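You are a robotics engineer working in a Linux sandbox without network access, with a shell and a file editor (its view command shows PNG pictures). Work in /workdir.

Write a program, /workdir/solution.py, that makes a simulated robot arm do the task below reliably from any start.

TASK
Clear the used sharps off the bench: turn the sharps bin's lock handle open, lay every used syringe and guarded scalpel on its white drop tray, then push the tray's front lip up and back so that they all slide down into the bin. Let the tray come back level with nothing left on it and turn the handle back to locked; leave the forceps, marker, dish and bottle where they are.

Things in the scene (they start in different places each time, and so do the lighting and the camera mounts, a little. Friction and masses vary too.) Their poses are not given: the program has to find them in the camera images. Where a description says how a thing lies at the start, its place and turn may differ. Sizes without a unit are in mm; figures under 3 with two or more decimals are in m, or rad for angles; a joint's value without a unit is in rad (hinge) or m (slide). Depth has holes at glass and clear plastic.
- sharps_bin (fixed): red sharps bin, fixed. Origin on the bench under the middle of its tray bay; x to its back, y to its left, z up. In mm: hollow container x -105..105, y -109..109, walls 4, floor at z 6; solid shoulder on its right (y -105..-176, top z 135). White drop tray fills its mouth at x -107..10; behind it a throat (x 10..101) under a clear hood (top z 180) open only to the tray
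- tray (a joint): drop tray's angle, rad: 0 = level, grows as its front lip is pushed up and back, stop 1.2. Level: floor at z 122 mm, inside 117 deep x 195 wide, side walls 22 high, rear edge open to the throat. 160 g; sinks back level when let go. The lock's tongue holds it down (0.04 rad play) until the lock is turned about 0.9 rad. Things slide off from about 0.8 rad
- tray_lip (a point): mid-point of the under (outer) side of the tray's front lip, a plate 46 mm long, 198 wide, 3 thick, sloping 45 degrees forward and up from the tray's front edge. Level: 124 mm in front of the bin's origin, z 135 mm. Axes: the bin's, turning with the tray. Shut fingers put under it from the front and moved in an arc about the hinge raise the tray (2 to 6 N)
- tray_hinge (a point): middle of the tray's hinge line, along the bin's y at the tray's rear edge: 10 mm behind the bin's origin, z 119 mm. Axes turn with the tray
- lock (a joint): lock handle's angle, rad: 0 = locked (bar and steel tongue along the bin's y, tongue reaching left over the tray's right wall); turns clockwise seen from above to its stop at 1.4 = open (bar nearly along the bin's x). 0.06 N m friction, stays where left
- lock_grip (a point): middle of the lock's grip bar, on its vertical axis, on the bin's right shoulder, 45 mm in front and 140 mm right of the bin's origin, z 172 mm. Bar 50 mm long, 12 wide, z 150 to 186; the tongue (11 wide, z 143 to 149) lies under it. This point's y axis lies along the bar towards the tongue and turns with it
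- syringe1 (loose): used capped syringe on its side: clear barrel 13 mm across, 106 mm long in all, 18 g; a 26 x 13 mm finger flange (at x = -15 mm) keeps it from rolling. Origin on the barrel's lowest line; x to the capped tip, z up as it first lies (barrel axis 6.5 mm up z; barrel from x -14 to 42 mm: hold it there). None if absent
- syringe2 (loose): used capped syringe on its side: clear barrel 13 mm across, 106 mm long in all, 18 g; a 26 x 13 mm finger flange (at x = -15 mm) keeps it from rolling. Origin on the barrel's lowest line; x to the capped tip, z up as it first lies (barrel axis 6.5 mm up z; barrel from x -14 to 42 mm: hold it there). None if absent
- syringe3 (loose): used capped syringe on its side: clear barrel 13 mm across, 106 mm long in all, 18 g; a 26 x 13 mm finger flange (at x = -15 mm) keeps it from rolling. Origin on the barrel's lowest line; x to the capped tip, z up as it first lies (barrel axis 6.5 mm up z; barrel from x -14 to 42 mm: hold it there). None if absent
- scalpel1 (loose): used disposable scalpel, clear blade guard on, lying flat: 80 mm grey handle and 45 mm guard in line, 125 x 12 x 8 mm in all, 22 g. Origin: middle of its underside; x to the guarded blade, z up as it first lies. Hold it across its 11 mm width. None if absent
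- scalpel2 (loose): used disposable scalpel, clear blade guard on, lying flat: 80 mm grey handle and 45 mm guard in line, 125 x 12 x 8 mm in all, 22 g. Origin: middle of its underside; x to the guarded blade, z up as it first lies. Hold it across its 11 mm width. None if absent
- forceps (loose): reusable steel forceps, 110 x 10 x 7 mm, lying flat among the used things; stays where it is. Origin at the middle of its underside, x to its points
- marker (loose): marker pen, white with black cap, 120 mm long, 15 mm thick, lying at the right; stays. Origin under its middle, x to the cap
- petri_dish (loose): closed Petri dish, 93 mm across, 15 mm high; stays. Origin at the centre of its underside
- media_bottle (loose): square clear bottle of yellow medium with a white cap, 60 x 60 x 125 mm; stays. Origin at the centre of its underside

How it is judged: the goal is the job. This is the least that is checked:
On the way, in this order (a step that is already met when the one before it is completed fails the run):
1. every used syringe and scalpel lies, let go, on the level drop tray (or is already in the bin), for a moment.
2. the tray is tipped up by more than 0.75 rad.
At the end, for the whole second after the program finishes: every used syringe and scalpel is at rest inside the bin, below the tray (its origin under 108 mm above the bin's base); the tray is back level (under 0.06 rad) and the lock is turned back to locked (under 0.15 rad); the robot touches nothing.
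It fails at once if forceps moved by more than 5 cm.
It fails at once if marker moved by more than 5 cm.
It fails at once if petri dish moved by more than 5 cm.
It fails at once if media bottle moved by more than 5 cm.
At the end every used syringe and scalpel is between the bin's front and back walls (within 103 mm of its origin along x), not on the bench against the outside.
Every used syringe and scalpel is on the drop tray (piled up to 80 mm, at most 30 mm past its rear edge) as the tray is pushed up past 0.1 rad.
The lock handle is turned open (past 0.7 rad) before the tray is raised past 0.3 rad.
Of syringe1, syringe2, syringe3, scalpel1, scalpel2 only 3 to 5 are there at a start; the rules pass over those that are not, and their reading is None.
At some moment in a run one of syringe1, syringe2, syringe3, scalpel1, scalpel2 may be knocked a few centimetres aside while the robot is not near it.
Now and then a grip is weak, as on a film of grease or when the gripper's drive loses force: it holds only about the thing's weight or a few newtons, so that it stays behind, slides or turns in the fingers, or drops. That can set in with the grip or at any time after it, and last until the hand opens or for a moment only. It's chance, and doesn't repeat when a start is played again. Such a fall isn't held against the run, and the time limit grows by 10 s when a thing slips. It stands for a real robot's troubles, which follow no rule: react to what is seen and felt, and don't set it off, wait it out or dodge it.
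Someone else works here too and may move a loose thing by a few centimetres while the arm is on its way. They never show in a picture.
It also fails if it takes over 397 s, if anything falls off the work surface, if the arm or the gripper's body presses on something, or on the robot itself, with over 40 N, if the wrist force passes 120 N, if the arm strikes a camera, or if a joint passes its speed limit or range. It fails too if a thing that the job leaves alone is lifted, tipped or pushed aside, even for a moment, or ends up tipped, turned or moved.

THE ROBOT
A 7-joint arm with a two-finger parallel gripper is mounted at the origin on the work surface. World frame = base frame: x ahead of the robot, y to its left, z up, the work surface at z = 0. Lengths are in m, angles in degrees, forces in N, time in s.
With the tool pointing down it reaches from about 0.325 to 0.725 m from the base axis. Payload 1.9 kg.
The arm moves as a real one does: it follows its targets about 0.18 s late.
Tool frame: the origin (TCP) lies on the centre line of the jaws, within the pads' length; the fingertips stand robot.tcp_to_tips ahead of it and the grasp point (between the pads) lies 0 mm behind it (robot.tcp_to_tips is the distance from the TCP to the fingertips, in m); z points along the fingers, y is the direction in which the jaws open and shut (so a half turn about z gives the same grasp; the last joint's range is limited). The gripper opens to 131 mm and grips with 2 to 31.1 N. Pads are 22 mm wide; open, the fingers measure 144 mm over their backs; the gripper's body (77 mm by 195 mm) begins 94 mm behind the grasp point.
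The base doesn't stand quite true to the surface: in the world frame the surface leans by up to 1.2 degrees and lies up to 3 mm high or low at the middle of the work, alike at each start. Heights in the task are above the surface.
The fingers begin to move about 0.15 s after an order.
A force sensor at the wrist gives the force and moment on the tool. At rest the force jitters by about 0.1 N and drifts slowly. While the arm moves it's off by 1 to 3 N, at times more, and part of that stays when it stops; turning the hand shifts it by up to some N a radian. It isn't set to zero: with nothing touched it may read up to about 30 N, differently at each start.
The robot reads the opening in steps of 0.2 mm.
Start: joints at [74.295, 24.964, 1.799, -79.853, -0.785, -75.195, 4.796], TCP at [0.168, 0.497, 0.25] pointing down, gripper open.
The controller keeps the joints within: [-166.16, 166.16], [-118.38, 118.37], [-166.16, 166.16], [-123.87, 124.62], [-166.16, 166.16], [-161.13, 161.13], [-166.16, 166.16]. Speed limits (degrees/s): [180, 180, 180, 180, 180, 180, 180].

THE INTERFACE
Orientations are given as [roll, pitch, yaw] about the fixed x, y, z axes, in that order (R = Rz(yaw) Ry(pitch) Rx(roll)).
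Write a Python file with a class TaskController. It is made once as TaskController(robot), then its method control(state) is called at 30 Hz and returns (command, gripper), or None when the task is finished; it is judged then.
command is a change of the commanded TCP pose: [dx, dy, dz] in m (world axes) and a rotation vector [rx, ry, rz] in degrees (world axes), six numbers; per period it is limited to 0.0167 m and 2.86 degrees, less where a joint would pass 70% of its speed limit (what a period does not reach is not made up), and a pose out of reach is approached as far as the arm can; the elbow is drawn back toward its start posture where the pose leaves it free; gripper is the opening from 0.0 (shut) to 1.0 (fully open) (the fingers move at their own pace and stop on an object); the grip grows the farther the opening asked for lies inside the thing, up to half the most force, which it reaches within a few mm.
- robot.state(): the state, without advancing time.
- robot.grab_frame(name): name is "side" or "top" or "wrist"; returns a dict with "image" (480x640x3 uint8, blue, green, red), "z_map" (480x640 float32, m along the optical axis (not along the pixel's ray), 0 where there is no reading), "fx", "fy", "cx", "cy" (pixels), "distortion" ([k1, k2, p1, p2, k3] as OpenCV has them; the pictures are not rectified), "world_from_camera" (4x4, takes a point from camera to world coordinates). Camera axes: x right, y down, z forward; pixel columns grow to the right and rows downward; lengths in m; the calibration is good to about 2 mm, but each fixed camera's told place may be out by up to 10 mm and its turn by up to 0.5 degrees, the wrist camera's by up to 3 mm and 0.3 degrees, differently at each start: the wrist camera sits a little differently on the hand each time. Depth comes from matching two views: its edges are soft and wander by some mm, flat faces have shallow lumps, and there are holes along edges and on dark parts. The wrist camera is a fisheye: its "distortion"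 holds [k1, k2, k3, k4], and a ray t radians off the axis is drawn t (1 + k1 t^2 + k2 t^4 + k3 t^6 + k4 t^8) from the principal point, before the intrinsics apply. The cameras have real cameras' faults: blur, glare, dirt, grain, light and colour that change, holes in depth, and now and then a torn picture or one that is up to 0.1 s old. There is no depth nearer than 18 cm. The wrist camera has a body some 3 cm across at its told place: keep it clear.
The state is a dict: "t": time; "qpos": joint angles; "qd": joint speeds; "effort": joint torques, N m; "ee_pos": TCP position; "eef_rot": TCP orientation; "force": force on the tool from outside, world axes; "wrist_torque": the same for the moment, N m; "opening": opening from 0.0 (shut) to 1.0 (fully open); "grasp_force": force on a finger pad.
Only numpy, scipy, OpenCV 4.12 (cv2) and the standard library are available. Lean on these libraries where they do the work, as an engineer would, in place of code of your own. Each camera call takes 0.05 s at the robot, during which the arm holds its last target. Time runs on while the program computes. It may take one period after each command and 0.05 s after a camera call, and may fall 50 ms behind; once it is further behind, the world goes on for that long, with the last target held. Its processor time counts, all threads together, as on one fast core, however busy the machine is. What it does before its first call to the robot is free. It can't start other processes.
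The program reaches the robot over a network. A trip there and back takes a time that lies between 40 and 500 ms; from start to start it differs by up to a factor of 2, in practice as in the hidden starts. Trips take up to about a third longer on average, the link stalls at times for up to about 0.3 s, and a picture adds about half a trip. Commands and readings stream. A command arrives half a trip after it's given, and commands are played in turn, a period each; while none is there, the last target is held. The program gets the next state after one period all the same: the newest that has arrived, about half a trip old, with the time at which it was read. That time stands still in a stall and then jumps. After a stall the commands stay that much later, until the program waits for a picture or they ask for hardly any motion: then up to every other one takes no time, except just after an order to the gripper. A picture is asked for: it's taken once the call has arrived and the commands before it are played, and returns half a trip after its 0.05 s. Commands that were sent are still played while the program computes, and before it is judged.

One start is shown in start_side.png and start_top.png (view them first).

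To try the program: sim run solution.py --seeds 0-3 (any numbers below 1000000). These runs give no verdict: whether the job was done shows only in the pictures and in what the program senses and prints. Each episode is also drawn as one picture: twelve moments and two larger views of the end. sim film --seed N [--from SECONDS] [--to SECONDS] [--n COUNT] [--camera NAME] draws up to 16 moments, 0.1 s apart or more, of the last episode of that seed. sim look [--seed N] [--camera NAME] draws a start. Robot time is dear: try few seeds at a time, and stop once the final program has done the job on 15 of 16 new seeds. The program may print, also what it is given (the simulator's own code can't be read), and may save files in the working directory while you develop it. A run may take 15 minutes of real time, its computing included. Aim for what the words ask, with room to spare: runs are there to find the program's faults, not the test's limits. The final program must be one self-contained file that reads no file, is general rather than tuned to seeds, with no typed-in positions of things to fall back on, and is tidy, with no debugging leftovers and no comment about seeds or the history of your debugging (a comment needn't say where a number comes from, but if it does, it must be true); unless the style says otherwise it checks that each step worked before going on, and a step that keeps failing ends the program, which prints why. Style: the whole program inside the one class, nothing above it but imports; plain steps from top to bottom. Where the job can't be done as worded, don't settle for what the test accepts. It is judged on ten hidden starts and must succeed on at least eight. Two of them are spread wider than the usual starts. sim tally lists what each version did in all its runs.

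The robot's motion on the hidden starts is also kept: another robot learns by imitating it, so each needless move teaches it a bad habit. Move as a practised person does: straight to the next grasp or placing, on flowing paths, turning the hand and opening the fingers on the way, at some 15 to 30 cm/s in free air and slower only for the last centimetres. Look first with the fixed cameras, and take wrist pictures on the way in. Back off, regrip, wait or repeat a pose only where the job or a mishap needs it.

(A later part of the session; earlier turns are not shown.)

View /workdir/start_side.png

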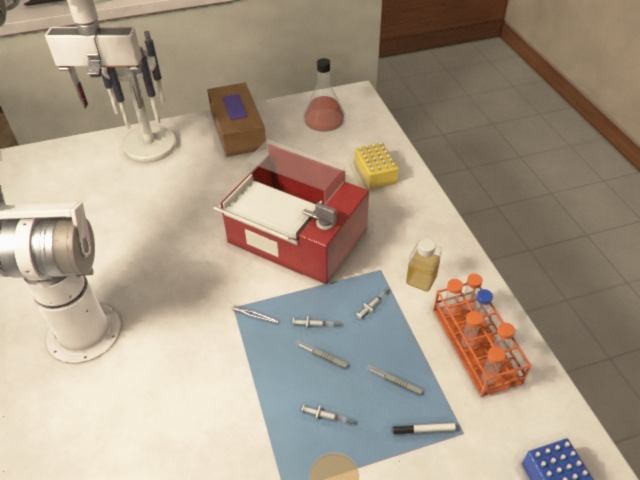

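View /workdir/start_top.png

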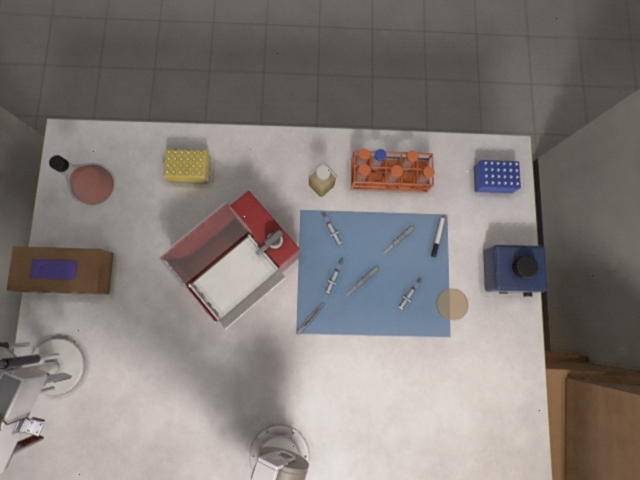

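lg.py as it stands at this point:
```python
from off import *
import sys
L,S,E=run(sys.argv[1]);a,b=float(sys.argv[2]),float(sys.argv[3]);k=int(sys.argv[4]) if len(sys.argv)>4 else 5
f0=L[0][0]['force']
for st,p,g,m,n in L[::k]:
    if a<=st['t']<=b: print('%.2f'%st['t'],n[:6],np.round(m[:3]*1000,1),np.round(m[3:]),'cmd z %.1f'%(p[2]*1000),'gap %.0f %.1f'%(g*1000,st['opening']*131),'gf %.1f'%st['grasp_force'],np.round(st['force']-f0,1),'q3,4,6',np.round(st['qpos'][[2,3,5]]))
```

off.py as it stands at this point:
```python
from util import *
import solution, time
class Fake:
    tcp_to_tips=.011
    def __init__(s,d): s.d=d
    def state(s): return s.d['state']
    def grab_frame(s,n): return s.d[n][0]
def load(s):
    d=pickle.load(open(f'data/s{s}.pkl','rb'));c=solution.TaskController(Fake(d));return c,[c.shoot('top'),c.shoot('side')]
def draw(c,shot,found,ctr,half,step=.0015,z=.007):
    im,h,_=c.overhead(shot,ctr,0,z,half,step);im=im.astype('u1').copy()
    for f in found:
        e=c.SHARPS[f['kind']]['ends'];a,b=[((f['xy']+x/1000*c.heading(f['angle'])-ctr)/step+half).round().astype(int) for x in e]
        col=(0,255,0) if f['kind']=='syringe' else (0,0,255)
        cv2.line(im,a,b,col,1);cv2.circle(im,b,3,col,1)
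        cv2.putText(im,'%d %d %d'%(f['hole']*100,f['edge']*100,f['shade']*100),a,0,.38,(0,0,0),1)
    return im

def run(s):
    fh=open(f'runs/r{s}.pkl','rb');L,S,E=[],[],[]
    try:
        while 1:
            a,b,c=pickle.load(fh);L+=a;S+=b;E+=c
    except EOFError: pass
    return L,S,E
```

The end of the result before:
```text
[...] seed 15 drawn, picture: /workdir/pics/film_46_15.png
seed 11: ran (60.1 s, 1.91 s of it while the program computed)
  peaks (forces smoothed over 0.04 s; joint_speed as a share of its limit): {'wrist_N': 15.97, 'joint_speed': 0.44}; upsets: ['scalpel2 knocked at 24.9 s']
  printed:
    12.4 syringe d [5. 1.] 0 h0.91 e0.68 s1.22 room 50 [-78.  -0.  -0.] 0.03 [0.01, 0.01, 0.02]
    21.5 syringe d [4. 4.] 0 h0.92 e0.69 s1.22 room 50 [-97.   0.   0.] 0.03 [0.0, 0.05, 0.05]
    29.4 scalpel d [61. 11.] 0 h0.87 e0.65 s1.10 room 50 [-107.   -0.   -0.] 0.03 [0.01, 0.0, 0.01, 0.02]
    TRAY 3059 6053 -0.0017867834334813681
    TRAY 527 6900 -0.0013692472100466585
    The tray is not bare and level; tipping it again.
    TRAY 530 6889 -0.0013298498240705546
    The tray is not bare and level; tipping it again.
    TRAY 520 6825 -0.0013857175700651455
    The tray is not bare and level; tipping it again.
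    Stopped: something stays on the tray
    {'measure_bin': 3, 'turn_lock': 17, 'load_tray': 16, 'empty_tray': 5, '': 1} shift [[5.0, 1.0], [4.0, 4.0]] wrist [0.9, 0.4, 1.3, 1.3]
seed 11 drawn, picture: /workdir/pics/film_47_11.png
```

```bash
cd /workdir; cat > sh.py <<'E'
from off import *
import sys
L,S,E=run(sys.argv[1]);idx=[int(a) for a in sys.argv[2:]]
print([(i,s[0]['name'][0],round(s[4]['t'],1)) for i,s in enumerate(S)])
ims=[S[i][0]['image'].copy() for i in idx]
for i,a in zip(idx,ims):
    h=(S[i][0]['depth']==0);a[h&(np.indices(h.shape).sum(0)%3==0)]=(0,255,0)
while len(ims)%3: ims.append(ims[0]*0)
cv2.imwrite('m.png',np.vstack([np.hstack(ims[i:i+3]) for i in range(0,len(ims),3)]))
E
python3 sh.py 11 -4 -1; cp m.png n.png; python3 sh.py 15 3 4 5 8 9 11 12 13 14; python3 lg.py 15 12.5 15 3;  python3 lg.py 15 39 41 3; python3 lg.py 11 6 9.5 4
```

View /workdir/m.png

View /workdir/n.png

```text
[(0, 't', 0.4), (1, 's', 0.9), (2, 'w', 5.3), (3, 'w', 12.4), (4, 'w', 21.5), (5, 'w', 29.4), (6, 's', 36.9), (7, 'w', 37.8), (8, 'w', 44.3), (9, 'w', 51.5), (10, 'w', 58.6)]
6.12 turn_l [579.3  96.7 239.6] [112.  -0.  -0.] cmd z 182.0 gap 36 35.9 gf 0.0 [ 1.  -0.4  0.9] q3,4,6 [  2. -70. -77.]
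6.26 turn_l [586.3  80.2 223.1] [112.  -0.  -0.] cmd z 176.8 gap 36 35.9 gf 0.0 [ 1.  -0.5 -0.1] q3,4,6 [  2. -70. -75.]
6.39 turn_l [589.9  71.1 205.6] [113.   0.  -0.] cmd z 175.1 gap 36 35.9 gf 0.0 [ 0.2 -0.3 -0.3] q3,4,6 [  2. -71. -73.]
6.53 turn_l [591.2  69.7 192.2] [113.   0.  -0.] cmd z 175.0 gap 8 35.9 gf 0.0 [ 0.3 -0.  -0.3] q3,4,6 [  2. -73. -71.]
6.67 turn_l [591.6  69.3 183.6] [113.  -0.  -0.] cmd z 175.0 gap 8 35.9 gf 0.0 [ 0.3  0.2 -0.1] q3,4,6 [  2. -73. -70.]
6.80 turn_l [591.6  69.1 178.3] [113.  -0.   0.] cmd z 175.0 gap 8 35.9 gf 0.0 [ 0.7  0.1 -0.4] q3,4,6 [  2. -74. -69.]
6.93 turn_l [591.8  68.9 176.2] [113.  -0.   0.] cmd z 175.0 gap 8 35.9 gf 0.0 [0.9 0.  0.2] q3,4,6 [  2. -74. -69.]
7.06 turn_l [591.8  68.8 175.7] [113.  -0.   0.] cmd z 175.0 gap 8 33.5 gf 0.0 [0.4 0.2 0.2] q3,4,6 [  2. -74. -69.]
7.20 turn_l [590.5  68.1 175.3] [113.   0.   0.] cmd z 175.0 gap 8 12.0 gf 15.5 [-2.8 -0.4  4.5] q3,4,6 [  2. -74. -69.]
7.33 turn_l [590.6  68.1 175.3] [113.   0.  -0.] cmd z 175.0 gap 8 12.0 gf 15.5 [-2.6 -0.3  3.1] q3,4,6 [  2. -74. -69.]
7.46 turn_l [590.5  68.1 175.3] [113.   0.   0.] cmd z 175.0 gap 8 12.0 gf 15.5 [-3.2 -0.6  3.1] q3,4,6 [  2. -74. -69.]
7.59 turn_l [590.3  68.  175.3] [109.   0.  -0.] cmd z 175.0 gap 8 12.0 gf 15.5 [-3.9 -0.3  3.5] q3,4,6 [  2. -74. -69.]
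7.73 turn_l [589.9  67.9 175.3] [103.   0.   0.] cmd z 175.0 gap 8 12.0 gf 15.5 [-4.4 -0.4  4.3] q3,4,6 [  1. -74. -69.]
7.87 turn_l [589.3  67.8 175.3] [96.  0.  0.] cmd z 175.0 gap 8 12.0 gf 15.5 [-6.  -1.3  5.1] q3,4,6 [ -1. -73. -69.]
8.00 turn_l [588.8  67.8 175.3] [88.  0.  0.] cmd z 175.0 gap 8 12.0 gf 15.6 [-6.8 -0.3  6.3] q3,4,6 [ -2. -73. -69.]
8.13 turn_l [588.2  67.8 175.3] [80.  0.  0.] cmd z 175.0 gap 8 12.0 gf 15.6 [-7.2 -0.7  5.7] q3,4,6 [ -4. -73. -70.]
8.26 turn_l [587.7  68.  175.3] [72.  1.  0.] cmd z 175.0 gap 8 12.0 gf 15.6 [-8.8 -0.7  6.5] q3,4,6 [ -5. -72. -70.]
8.39 turn_l [587.1  68.2 175.3] [64.  1.  0.] cmd z 175.0 gap 8 12.0 gf 15.6 [-10.   -0.6   7.6] q3,4,6 [ -6. -72. -70.]
8.53 turn_l [586.6  68.5 175.3] [56.  1.  0.] cmd z 175.0 gap 8 12.0 gf 15.6 [-10.6  -0.4   7. ] q3,4,6 [ -7. -72. -70.]
8.66 turn_l [586.2  68.9 175.3] [49.  1.  1.] cmd z 175.0 gap 8 12.0 gf 15.6 [-11.2   0.5   8.9] q3,4,6 [ -8. -71. -70.]
8.79 turn_l [585.8  69.2 175.3] [42.  1.  1.] cmd z 175.0 gap 8 12.0 gf 15.6 [-12.2   0.2   9.1] q3,4,6 [ -9. -71. -70.]
8.93 turn_l [585.7  69.4 175.3] [39.  1.  1.] cmd z 175.0 gap 28 12.0 gf 15.6 [-12.4   0.5   9.3] q3,4,6 [ -9. -71. -70.]
9.07 turn_l [585.6  69.5 175.3] [38.  1.  1.] cmd z 175.0 gap 28 12.0 gf 15.6 [-13.3   0.4  10. ] q3,4,6 [ -9. -71. -70.]
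9.20 load_t [585.6  69.5 175.3] [37.  1.  1.] cmd z 175.0 gap 28 12.0 gf 15.6 [-12.6   0.4   9.7] q3,4,6 [ -8. -71. -70.]
9.33 load_t [585.6  69.5 175.3] [37.  1.  1.] cmd z 176.8 gap 28 12.0 gf 15.6 [-12.7   0.6   9.6] q3,4,6 [ -8. -71. -70.]
9.47 load_t [589.1  70.4 174.4] [37.  0.  0.] cmd z 187.4 gap 28 15.5 gf 1.1 [-3.8  0.6 -0.4] q3,4,6 [ -7. -72. -70.]
Traceback (most recent call last):
  File "/workdir/sh.py", line 3, in <module>
    L,S,E=run(sys.argv[1]);idx=[int(a) for a in sys.argv[2:]]
          ~~~^^^^^^^^^^^^^
  File "/workdir/off.py", line 23, in run
    a,b,c=pickle.load(fh);L+=a;S+=b;E+=c
          ~~~~~~~~~~~^^^^
_pickle.UnpicklingError: pickle data was truncated
Traceback (most recent call last):
  File "/workdir/lg.py", line 3, in <module>
    L,S,E=run(sys.argv[1]);a,b=float(sys.argv[2]),float(sys.argv[3]);k=int(sys.argv[4]) if len(sys.argv)>4 else 5
          ~~~^^^^^^^^^^^^^
  File "/workdir/off.py", line 23, in run
    a,b,c=pickle.load(fh);L+=a;S+=b;E+=c
          ~~~~~~~~~~~^^^^
_pickle.UnpicklingError: pickle data was truncated
Traceback (most recent call last):
  File "/workdir/lg.py", line 3, in <module>
    L,S,E=run(sys.argv[1]);a,b=float(sys.argv[2]),float(sys.argv[3]);k=int(sys.argv[4]) if len(sys.argv)>4 else 5
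          ~~~^^^^^^^^^^^^^
  File "/workdir/off.py", line 23, in run
    a,b,c=pickle.load(fh);L+=a;S+=b;E+=c
          ~~~~~~~~~~~^^^^
_pickle.UnpicklingError: pickle data was truncated
```

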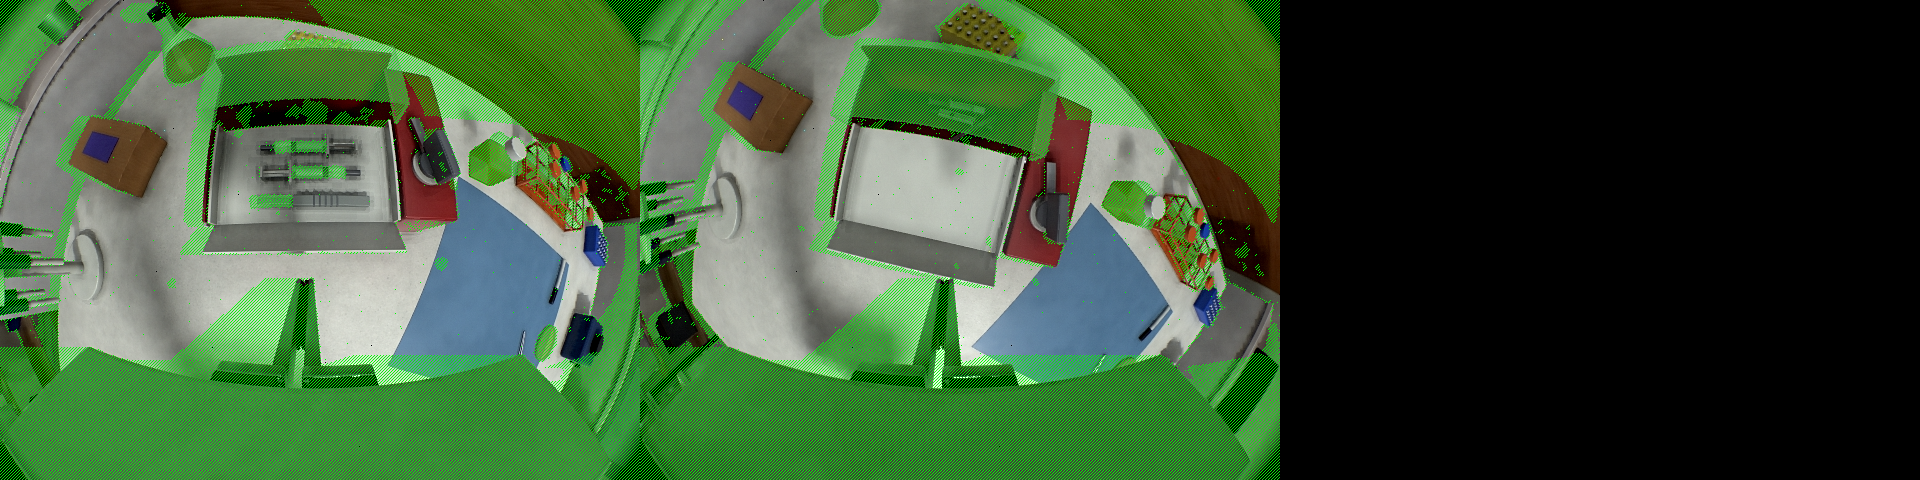

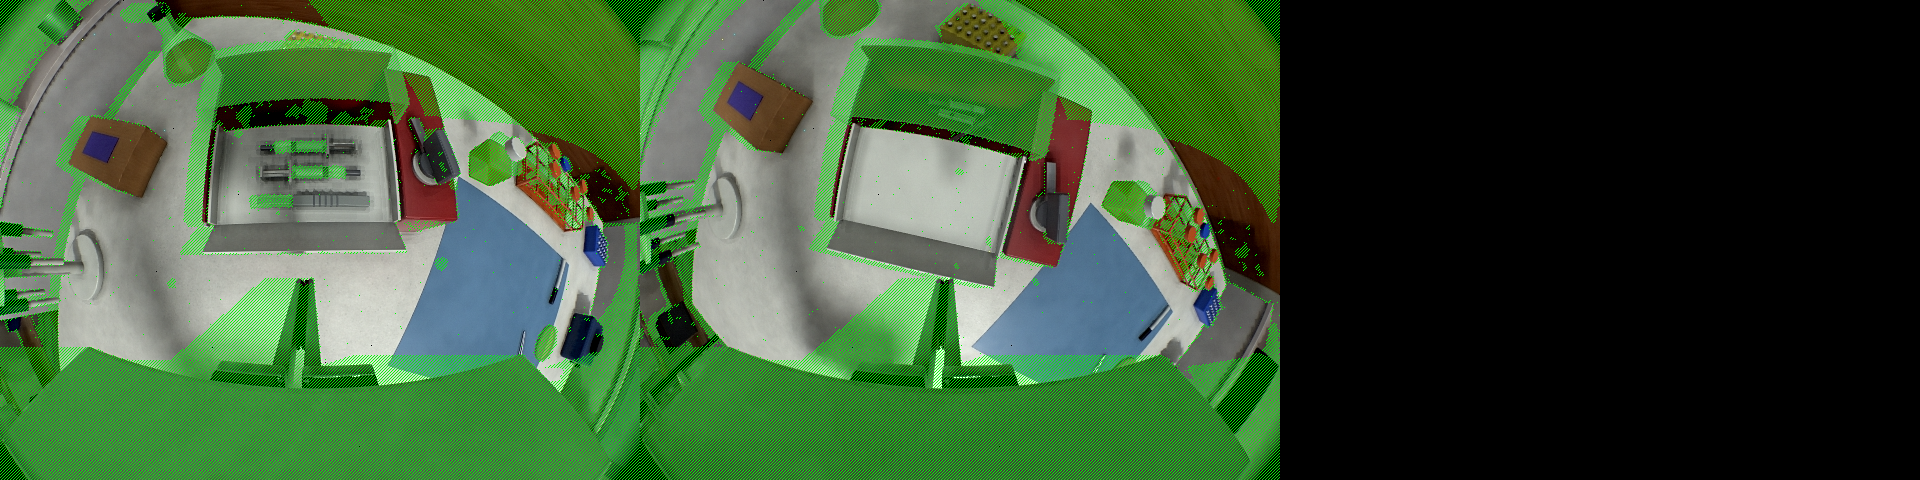

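```bash
cd /workdir; sed -i 's/except EOFError/except Exception/' off.py; python3 sh.py 15 3 4 5 8 9 11 12 13 14; python3 lg.py 15 12.5 15 3;  python3 lg.py 15 39 41 3; ls -la runs
```

View /workdir/m.png

```text
[(0, 't', 0.3), (1, 's', 0.8), (2, 'w', 5.4), (3, 'w', 11.7), (4, 'w', 17.5), (5, 'w', 19.2), (6, 'w', 22.1), (7, 'w', 30.3), (8, 'w', 37.9), (9, 'w', 42.7), (10, 'w', 47.6), (11, 'w', 52.5), (12, 't', 59.0), (13, 's', 59.5), (14, 'w', 63.0), (15, 'w', 64.5), (16, 't', 67.0), (17, 's', 67.5), (18, 'w', 71.1), (19, 'w', 72.7), (20, 't', 75.1), (21, 's', 75.5), (22, 'w', 79.1), (23, 'w', 83.8), (24, 'w', 88.6), (25, 'w', 93.4), (26, 't', 98.8), (27, 's', 99.2), (28, 'w', 102.8), (29, 'w', 107.6)]
12.53 load_t [477.3  -4.1 120.6] [23. -0.  0.] cmd z 72.1 gap 33 30.0 gf 0.0 [ 0.5 -0.7  0.4] q3,4,6 [  -7. -100.  -51.]
12.62 load_t [477.8  -4.  120. ] [23. -0. -0.] cmd z 53.4 gap 33 31.8 gf 0.0 [ 0.2 -0.6  0.5] q3,4,6 [  -7. -100.  -51.]
12.72 load_t [479.6  -3.1 117. ] [23.  0. -1.] cmd z 39.3 gap 33 32.4 gf 0.0 [1.  0.1 0.8] q3,4,6 [  -7. -100.  -50.]
12.82 load_t [483.4  -1.6 107.5] [23.  1. -2.] cmd z 29.3 gap 33 32.6 gf 0.0 [0.6 0.3 0.5] q3,4,6 [  -6. -101.  -48.]
12.93 load_t [488.8  -0.4  90.2] [23.  3. -5.] cmd z 22.5 gap 33 32.6 gf 0.0 [ 1.3 -1.1 -0.9] q3,4,6 [  -4. -102.  -44.]
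13.02 load_t [493.6   0.3  73.6] [22.  4. -7.] cmd z 18.4 gap 33 32.6 gf 0.0 [ 0.8 -0.7  0.8] q3,4,6 [  -2. -104.  -40.]
13.12 load_t [497.    0.3  54.9] [22.  5. -9.] cmd z 16.5 gap 33 32.6 gf 0.0 [-0.8 -0.8  0.3] q3,4,6 [  -1. -105.  -37.]
13.22 load_t [498.6   0.5  41.2] [22.  6. -9.] cmd z 16.1 gap 33 32.6 gf 0.0 [ 0.8 -0.3  1.3] q3,4,6 [   0. -106.  -34.]
13.32 load_t [499.3   0.9  31. ] [ 22.   6. -10.] cmd z 16.1 gap 0 32.6 gf 0.0 [ 0.5 -0.9  0.3] q3,4,6 [   1. -106.  -33.]
13.43 load_t [499.7   1.5  24.3] [ 22.   6. -10.] cmd z 16.1 gap 0 32.6 gf 0.0 [ 0.6 -0.7  0.2] q3,4,6 [   1. -106.  -32.]
13.52 load_t [499.9   1.8  20.4] [ 22.   6. -10.] cmd z 16.1 gap 0 32.6 gf 0.0 [ 0.4 -0.5 -0.1] q3,4,6 [   1. -107.  -31.]
13.70 load_t [500.1   2.   17.5] [ 22.   6. -10.] cmd z 16.2 gap 0 32.6 gf 0.0 [ 0.3 -1.   0.1] q3,4,6 [   2. -107.  -31.]
13.80 load_t [500.2   2.   17.2] [ 22.   6. -10.] cmd z 17.8 gap 0 26.8 gf 0.1 [ 0.5 -0.7  0.6] q3,4,6 [   2. -107.  -30.]
13.90 load_t [500.3   2.   17.2] [ 22.   6. -10.] cmd z 24.4 gap 0 11.5 gf 15.6 [-0.1 -0.5  1.4] q3,4,6 [   2. -107.  -30.]
14.00 load_t [500.4   1.9  17.3] [ 22.   6. -10.] cmd z 39.5 gap 0 11.5 gf 15.6 [-0.1 -0.5  3. ] q3,4,6 [   2. -107.  -30.]
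14.09 load_t [500.4   1.9  17.3] [ 22.   6. -10.] cmd z 62.4 gap 0 11.5 gf 15.6 [-0.2 -0.5  3.2] q3,4,6 [   2. -107.  -30.]
14.20 load_t [500.4   1.9  17.3] [ 22.   6. -10.] cmd z 89.4 gap 0 11.5 gf 15.6 [ 0.5 -0.3  2.4] q3,4,6 [   2. -107.  -30.]
14.30 load_t [498.3   2.2  18.4] [ 22.   6. -10.] cmd z 117.4 gap 0 11.5 gf 15.5 [ 0.6 -0.7 -0.6] q3,4,6 [   2. -107.  -31.]
14.40 load_t [497.8   2.1  26.3] [ 22.   6. -10.] cmd z 145.3 gap 0 11.5 gf 15.5 [ 0.6 -0.3 -0.8] q3,4,6 [   2. -107.  -32.]
14.50 load_t [498.7   1.9  42.3] [ 22.   6. -10.] cmd z 171.0 gap 0 11.5 gf 15.5 [ 0.2 -0.7 -0.1] q3,4,6 [   1. -106.  -34.]
14.60 load_t [499.1   2.   64.3] [ 22.   6. -10.] cmd z 189.1 gap 0 11.5 gf 15.5 [ 0.7 -1.1 -0.7] q3,4,6 [   1. -105.  -37.]
14.70 load_t [499.7   2.1  90.3] [ 22.   6. -10.] cmd z 196.8 gap 0 11.5 gf 15.5 [ 0.8 -0.1  0.4] q3,4,6 [  -0. -104.  -40.]
14.79 load_t [499.9   2.1 115.4] [ 22.   6. -10.] cmd z 197.5 gap 0 11.5 gf 15.5 [ 0.6 -1.5 -0.8] q3,4,6 [  -0. -103.  -44.]
14.89 load_t [500.2   2.1 142.8] [ 22.   6. -10.] cmd z 196.4 gap 0 11.5 gf 15.5 [ 0.5 -0.5  1. ] q3,4,6 [  -1. -101.  -48.]
15.00 load_t [501.5   2.6 169.2] [ 21.   6. -10.] cmd z 195.2 gap 0 9.4 gf 15.0 [ 1.6 -0.4  0.7] q3,4,6 [ -1. -99. -51.]
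39.05 load_t [ 674.7 -120.8  164.3] [-96.   4.   3.] cmd z 64.7 gap 23 23.1 gf 0.0 [ 0.4 -1.3  0.5] q3,4,6 [  3. -56. -72.]
39.15 load_t [ 681.2 -138.9  144.7] [-96.   5.   5.] cmd z 48.7 gap 23 23.1 gf 0.0 [-1.5 -0.6  0.9] q3,4,6 [  4. -57. -69.]
39.24 load_t [ 687.4 -155.5  126.3] [-97.   7.   6.] cmd z 36.3 gap 23 23.1 gf 0.0 [-0.8 -1.7 -0.4] q3,4,6 [  5. -58. -66.]
39.35 load_t [ 694.5 -175.3  104.5] [-97.   8.   7.] cmd z 27.6 gap 23 23.1 gf 0.0 [-1.2 -1.6 -1.1] q3,4,6 [  6. -58. -63.]
39.45 load_t [ 699.7 -192.4   84.5] [-97.  10.   8.] cmd z 21.9 gap 23 23.1 gf 0.0 [-0.1 -1.9  0.2] q3,4,6 [  7. -58. -60.]
39.55 load_t [ 702.8 -205.    65.5] [-97.  11.   9.] cmd z 18.6 gap 23 23.1 gf 0.0 [-0.8 -2.4 -0.1] q3,4,6 [  8. -58. -58.]
39.65 load_t [ 705.6 -211.5   50.2] [-97.  11.  10.] cmd z 17.4 gap 23 23.1 gf 0.0 [-0.2 -3.  -0.9] q3,4,6 [  9. -58. -57.]
39.75 load_t [ 707.5 -211.9   38.4] [-97.  12.  10.] cmd z 17.2 gap 23 23.1 gf 0.0 [-0.6 -1.2  0.3] q3,4,6 [  9. -59. -55.]
39.84 load_t [ 708.7 -210.6   30.4] [-97.  12.  10.] cmd z 17.2 gap 0 23.1 gf 0.0 [-0.9 -1.   0. ] q3,4,6 [ 10. -59. -55.]
39.95 load_t [ 709.  -210.9   24.1] [-97.  12.  10.] cmd z 17.2 gap 0 23.1 gf 0.0 [-0.6 -2.1 -0.3] q3,4,6 [ 10. -59. -54.]
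40.05 load_t [ 709.1 -211.3   20.7] [-97.  12.  10.] cmd z 17.2 gap 0 23.1 gf 0.0 [-0.2 -1.6  0. ] q3,4,6 [ 10. -59. -54.]
40.20 load_t [ 709.2 -211.7   18.8] [-97.  12.  10.] cmd z 17.6 gap 0 23.1 gf 0.0 [-0.4 -1.5  0.3] q3,4,6 [ 10. -59. -53.]
40.30 load_t [ 709.1 -211.9   18.5] [-97.  12.  10.] cmd z 20.4 gap 0 15.7 gf 0.0 [-0.6 -1.6  0.2] q3,4,6 [ 10. -59. -53.]
40.39 load_t [ 709.  -211.9   18.4] [-97.  12.  10.] cmd z 28.0 gap 0 2.8 gf 3.8 [-1.4 -1.6  2.4] q3,4,6 [ 10. -59. -53.]
40.49 load_t [ 709.6 -212.2   18.7] [-97.  12.  10.] cmd z 31.6 gap 0 0.4 gf 3.9 [-0.9 -1.4  2.2] q3,4,6 [ 10. -59. -53.]
40.66 load_t [ 709.4 -212.2   18.5] [-97.  12.  10.] cmd z 31.9 gap 0 0.4 gf 2.2 [-0.9 -1.8  2.4] q3,4,6 [ 11. -59. -53.]
40.75 load_t [ 708.4 -211.8   19. ] [-97.  12.  10.] cmd z 35.4 gap 0 0.4 gf 0.0 [-0.7 -1.4 -0.2] q3,4,6 [ 11. -59. -53.]
40.86 load_t [ 707.7 -211.3   24. ] [-97.  12.  10.] cmd z 46.6 gap 0 0.4 gf 0.0 [-0.7 -1.5  0.8] q3,4,6 [ 11. -59. -54.]
40.95 load_t [ 708.8 -211.8   29.6] [-97.  12.  10.] cmd z 65.7 gap 0 0.4 gf 0.0 [ 0.4 -1.5  0.5] q3,4,6 [ 11. -59. -54.]
total 135964
drwxr-xr-x 2 agent agent     4096 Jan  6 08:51 .
drwxr-xr-x 5 agent agent     4096 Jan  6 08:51 ..
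-rw-r--r-- 1 agent agent 24750592 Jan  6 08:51 r11.pkl
-rw-r--r-- 1 agent agent 24896309 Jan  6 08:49 r12.pkl
-rw-r--r-- 1 agent agent 67108864 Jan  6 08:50 r15.pkl
-rw-r--r-- 1 agent agent 22455783 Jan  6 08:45 r4.pkl
```

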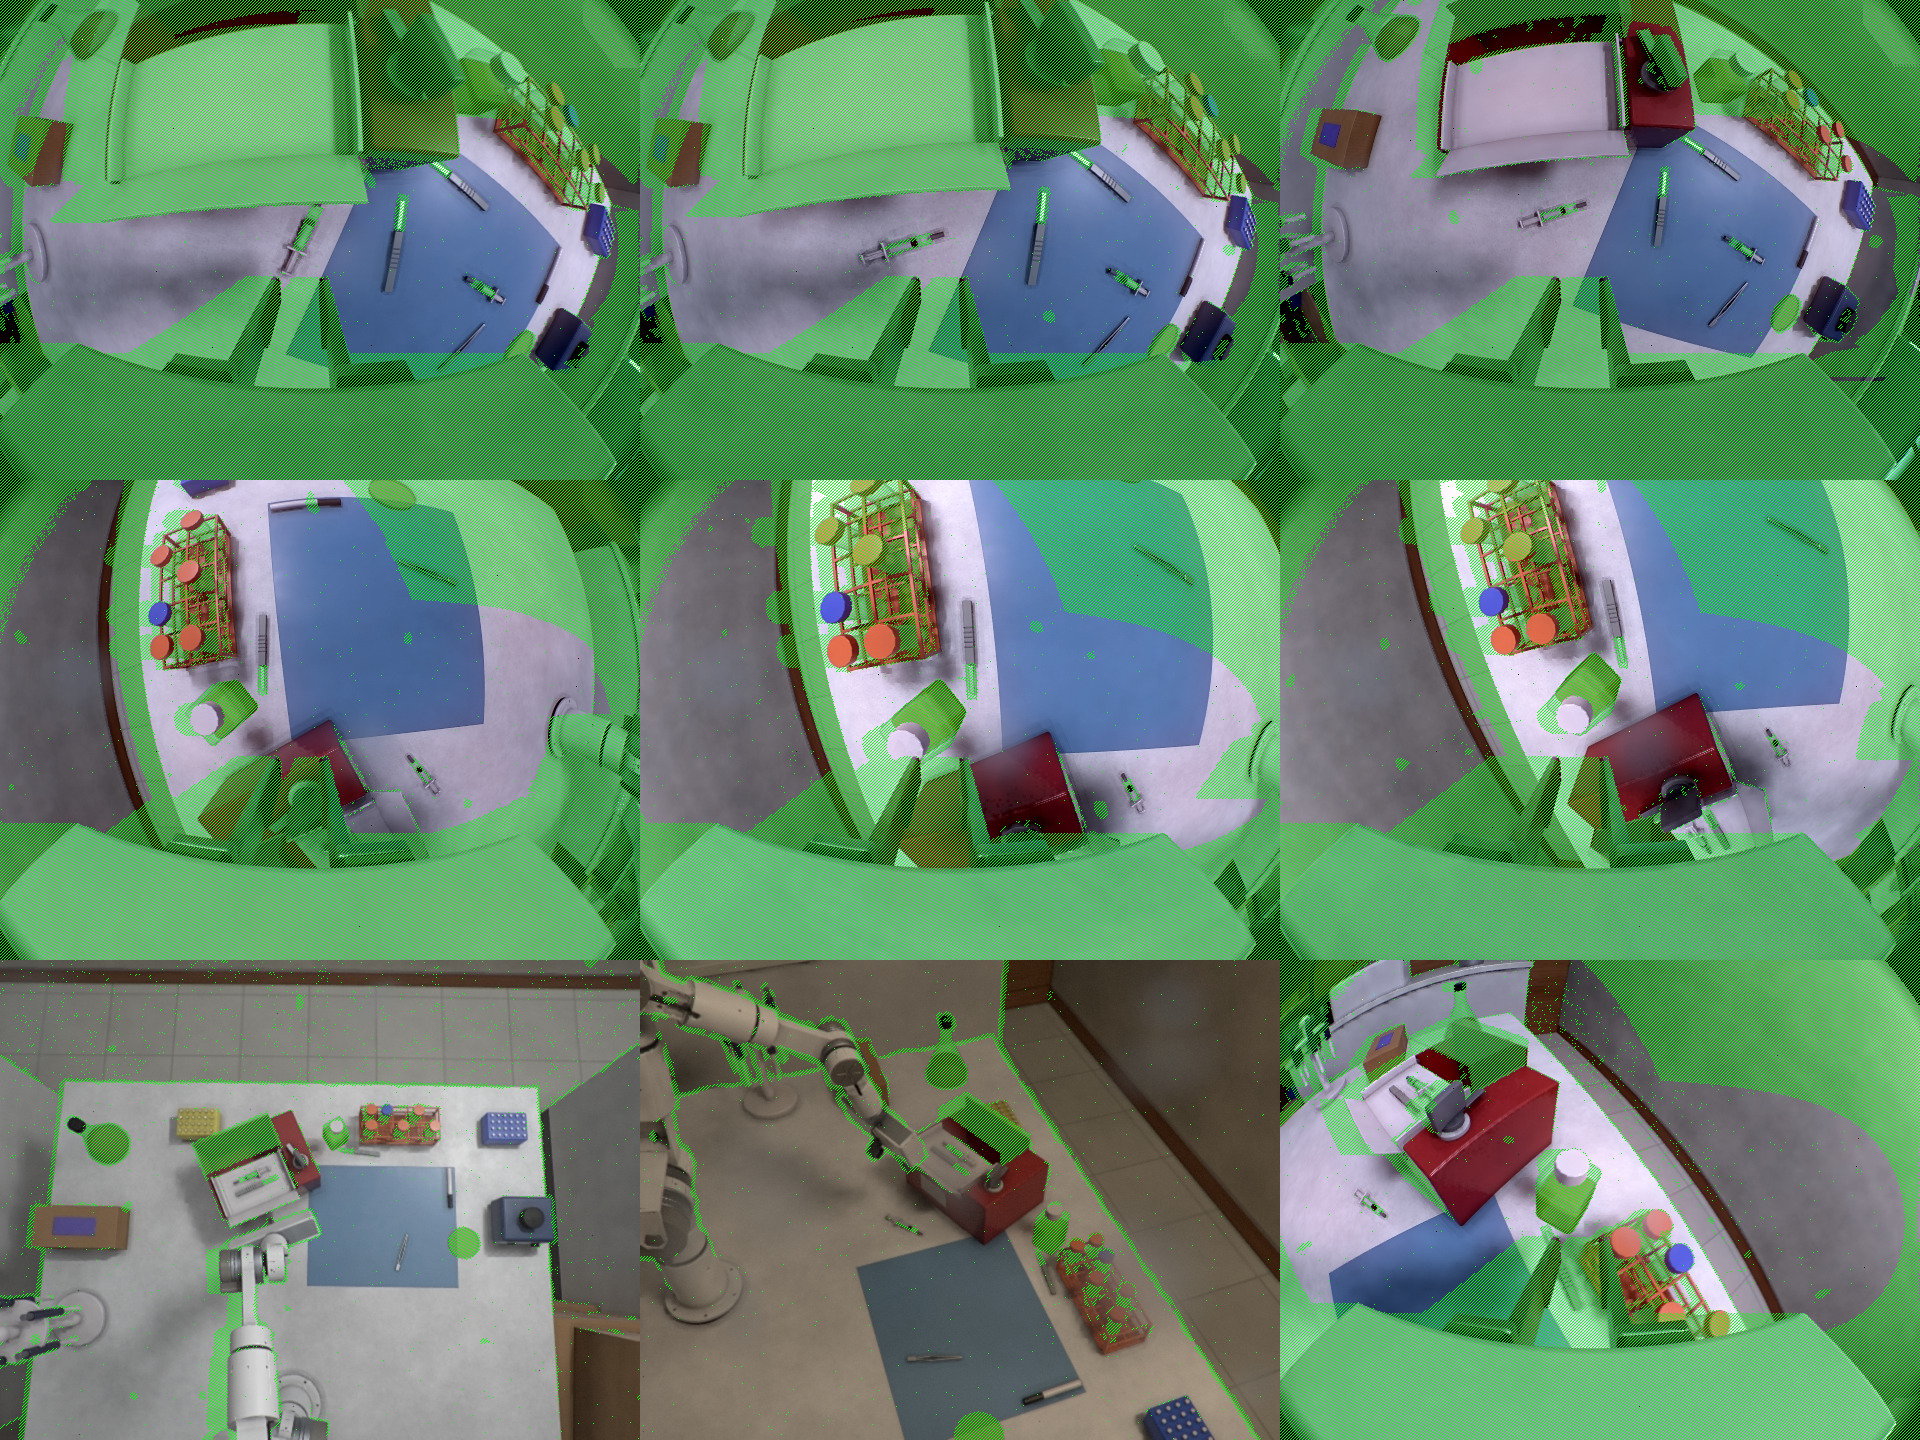

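```bash
cd /workdir; cat solution.py > exp.py; cat >> exp.py <<'E'

B=TaskController
class TaskController(B):
    def job(s):
        sharps=s.survey(); yield from s.measure_bin()
        s.gap=.023
        yield from s.travel(np.array([.47,-.1,.06,0,0,0.])); yield from s.wait(1.2)
        print('offset',(s.measured_pose()-s.pose)*1000); s.pose=s.measured_pose()
        for roll,pitch,gap in [(0,0,.023),(15,0,.023),(0,25,.023)]:
            s.gap=gap
            p=s.pinch_pose(np.array([.47,-.1,0.]),0,roll,pitch,gap)
            yield from s.move([(s.raised(p,.01),.1),(s.raised(p,.001),.03)]); yield from s.wait(.5)
            f=s.state['force'][2]
            while s.state['force'][2]-f<2 and s.pose[2]>p[2]-.008: yield s.command(s.raised(s.pose,-.004/30))
            print(roll,pitch,'contact at planned %+.1f mm'%((s.measured_pose()[2]-p[2])*1000))
            yield from s.move([(s.raised(p,.02),.1)])
        for kind in ('scalpel','syringe'):
            g=[x for x in sharps if x['kind']==kind][0]; s.gap=.024
            g=yield from s.look_closely(g,[])
            s.gap=.024
            yaw=(g['angle']+120)%180-120
            for hold in ((-3,30) if kind=='scalpel' else (8,)):
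              for h in ((.007,.005,.0035,.002) if hold<20 else (.007,.005)):
                p=np.r_[g['xy']+hold/1000*s.heading(g['angle']),.011+h,yaw,0,0]
                yield from s.move([(s.raised(p,.004),.15),(p,.05)]); yield from s.wait(.3)
                yield from s.set_gap(0,.8)
                print(kind,hold,'tips %.1f'%(s.measured_pose()[2]*1000-11),'opening %.1f'%(s.opening()*1000))
                yield from s.set_gap(.024,.3)
E
sim run exp.py --seeds 38-38 2>&1 | head -0 >/dev/null; echo skip >/dev/null
python3 - <<'E'
from off import *
c,_=load(0);L,S,E=run(15);o=[]
for i in (4,5,13):
    sh=S[i][0];f=c.fit_sharp(sh,np.array([.465,.0]),-50,30);print(f)
    a,h,z=c.overhead(sh,f['clear'],f['angle'],.007,(320,100),.00025)
    o.append(np.hstack([a,np.dstack([h*255]*3)]))
cv2.imwrite('m.png',np.vstack(o))
E
```

View /workdir/m.png

```text
{'kind': 'syringe', 'xy': array([0.4566, 0.0504]), 'clear': array([0.4656, 0.0397]), 'angle': 310, 'by_fixed': False, 'core': np.float32(0.6359906), 'hole': np.float32(0.504848), 'edge': np.float32(0.36883885), 'shade': np.float32(0.84565175)}
{'kind': 'syringe', 'xy': array([0.4559, 0.0498]), 'clear': array([0.4649, 0.0391]), 'angle': 310, 'by_fixed': False, 'core': np.float32(0.64697975), 'hole': np.float32(0.54077613), 'edge': np.float32(0.3707476), 'shade': np.float32(0.858423)}
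{'kind': 'syringe', 'xy': array([0.4546, 0.0511]), 'clear': array([0.4643, 0.041 ]), 'angle': 314, 'by_fixed': True, 'core': np.float32(0.69299537), 'hole': np.float32(0.57970035), 'edge': np.float32(0.25244045), 'shade': np.float32(0.8616202)}
[ WARN:0@0.496] global loadsave.cpp:1063 imwrite_ Unsupported depth image for selected encoder is fallbacked to CV_8U.
```

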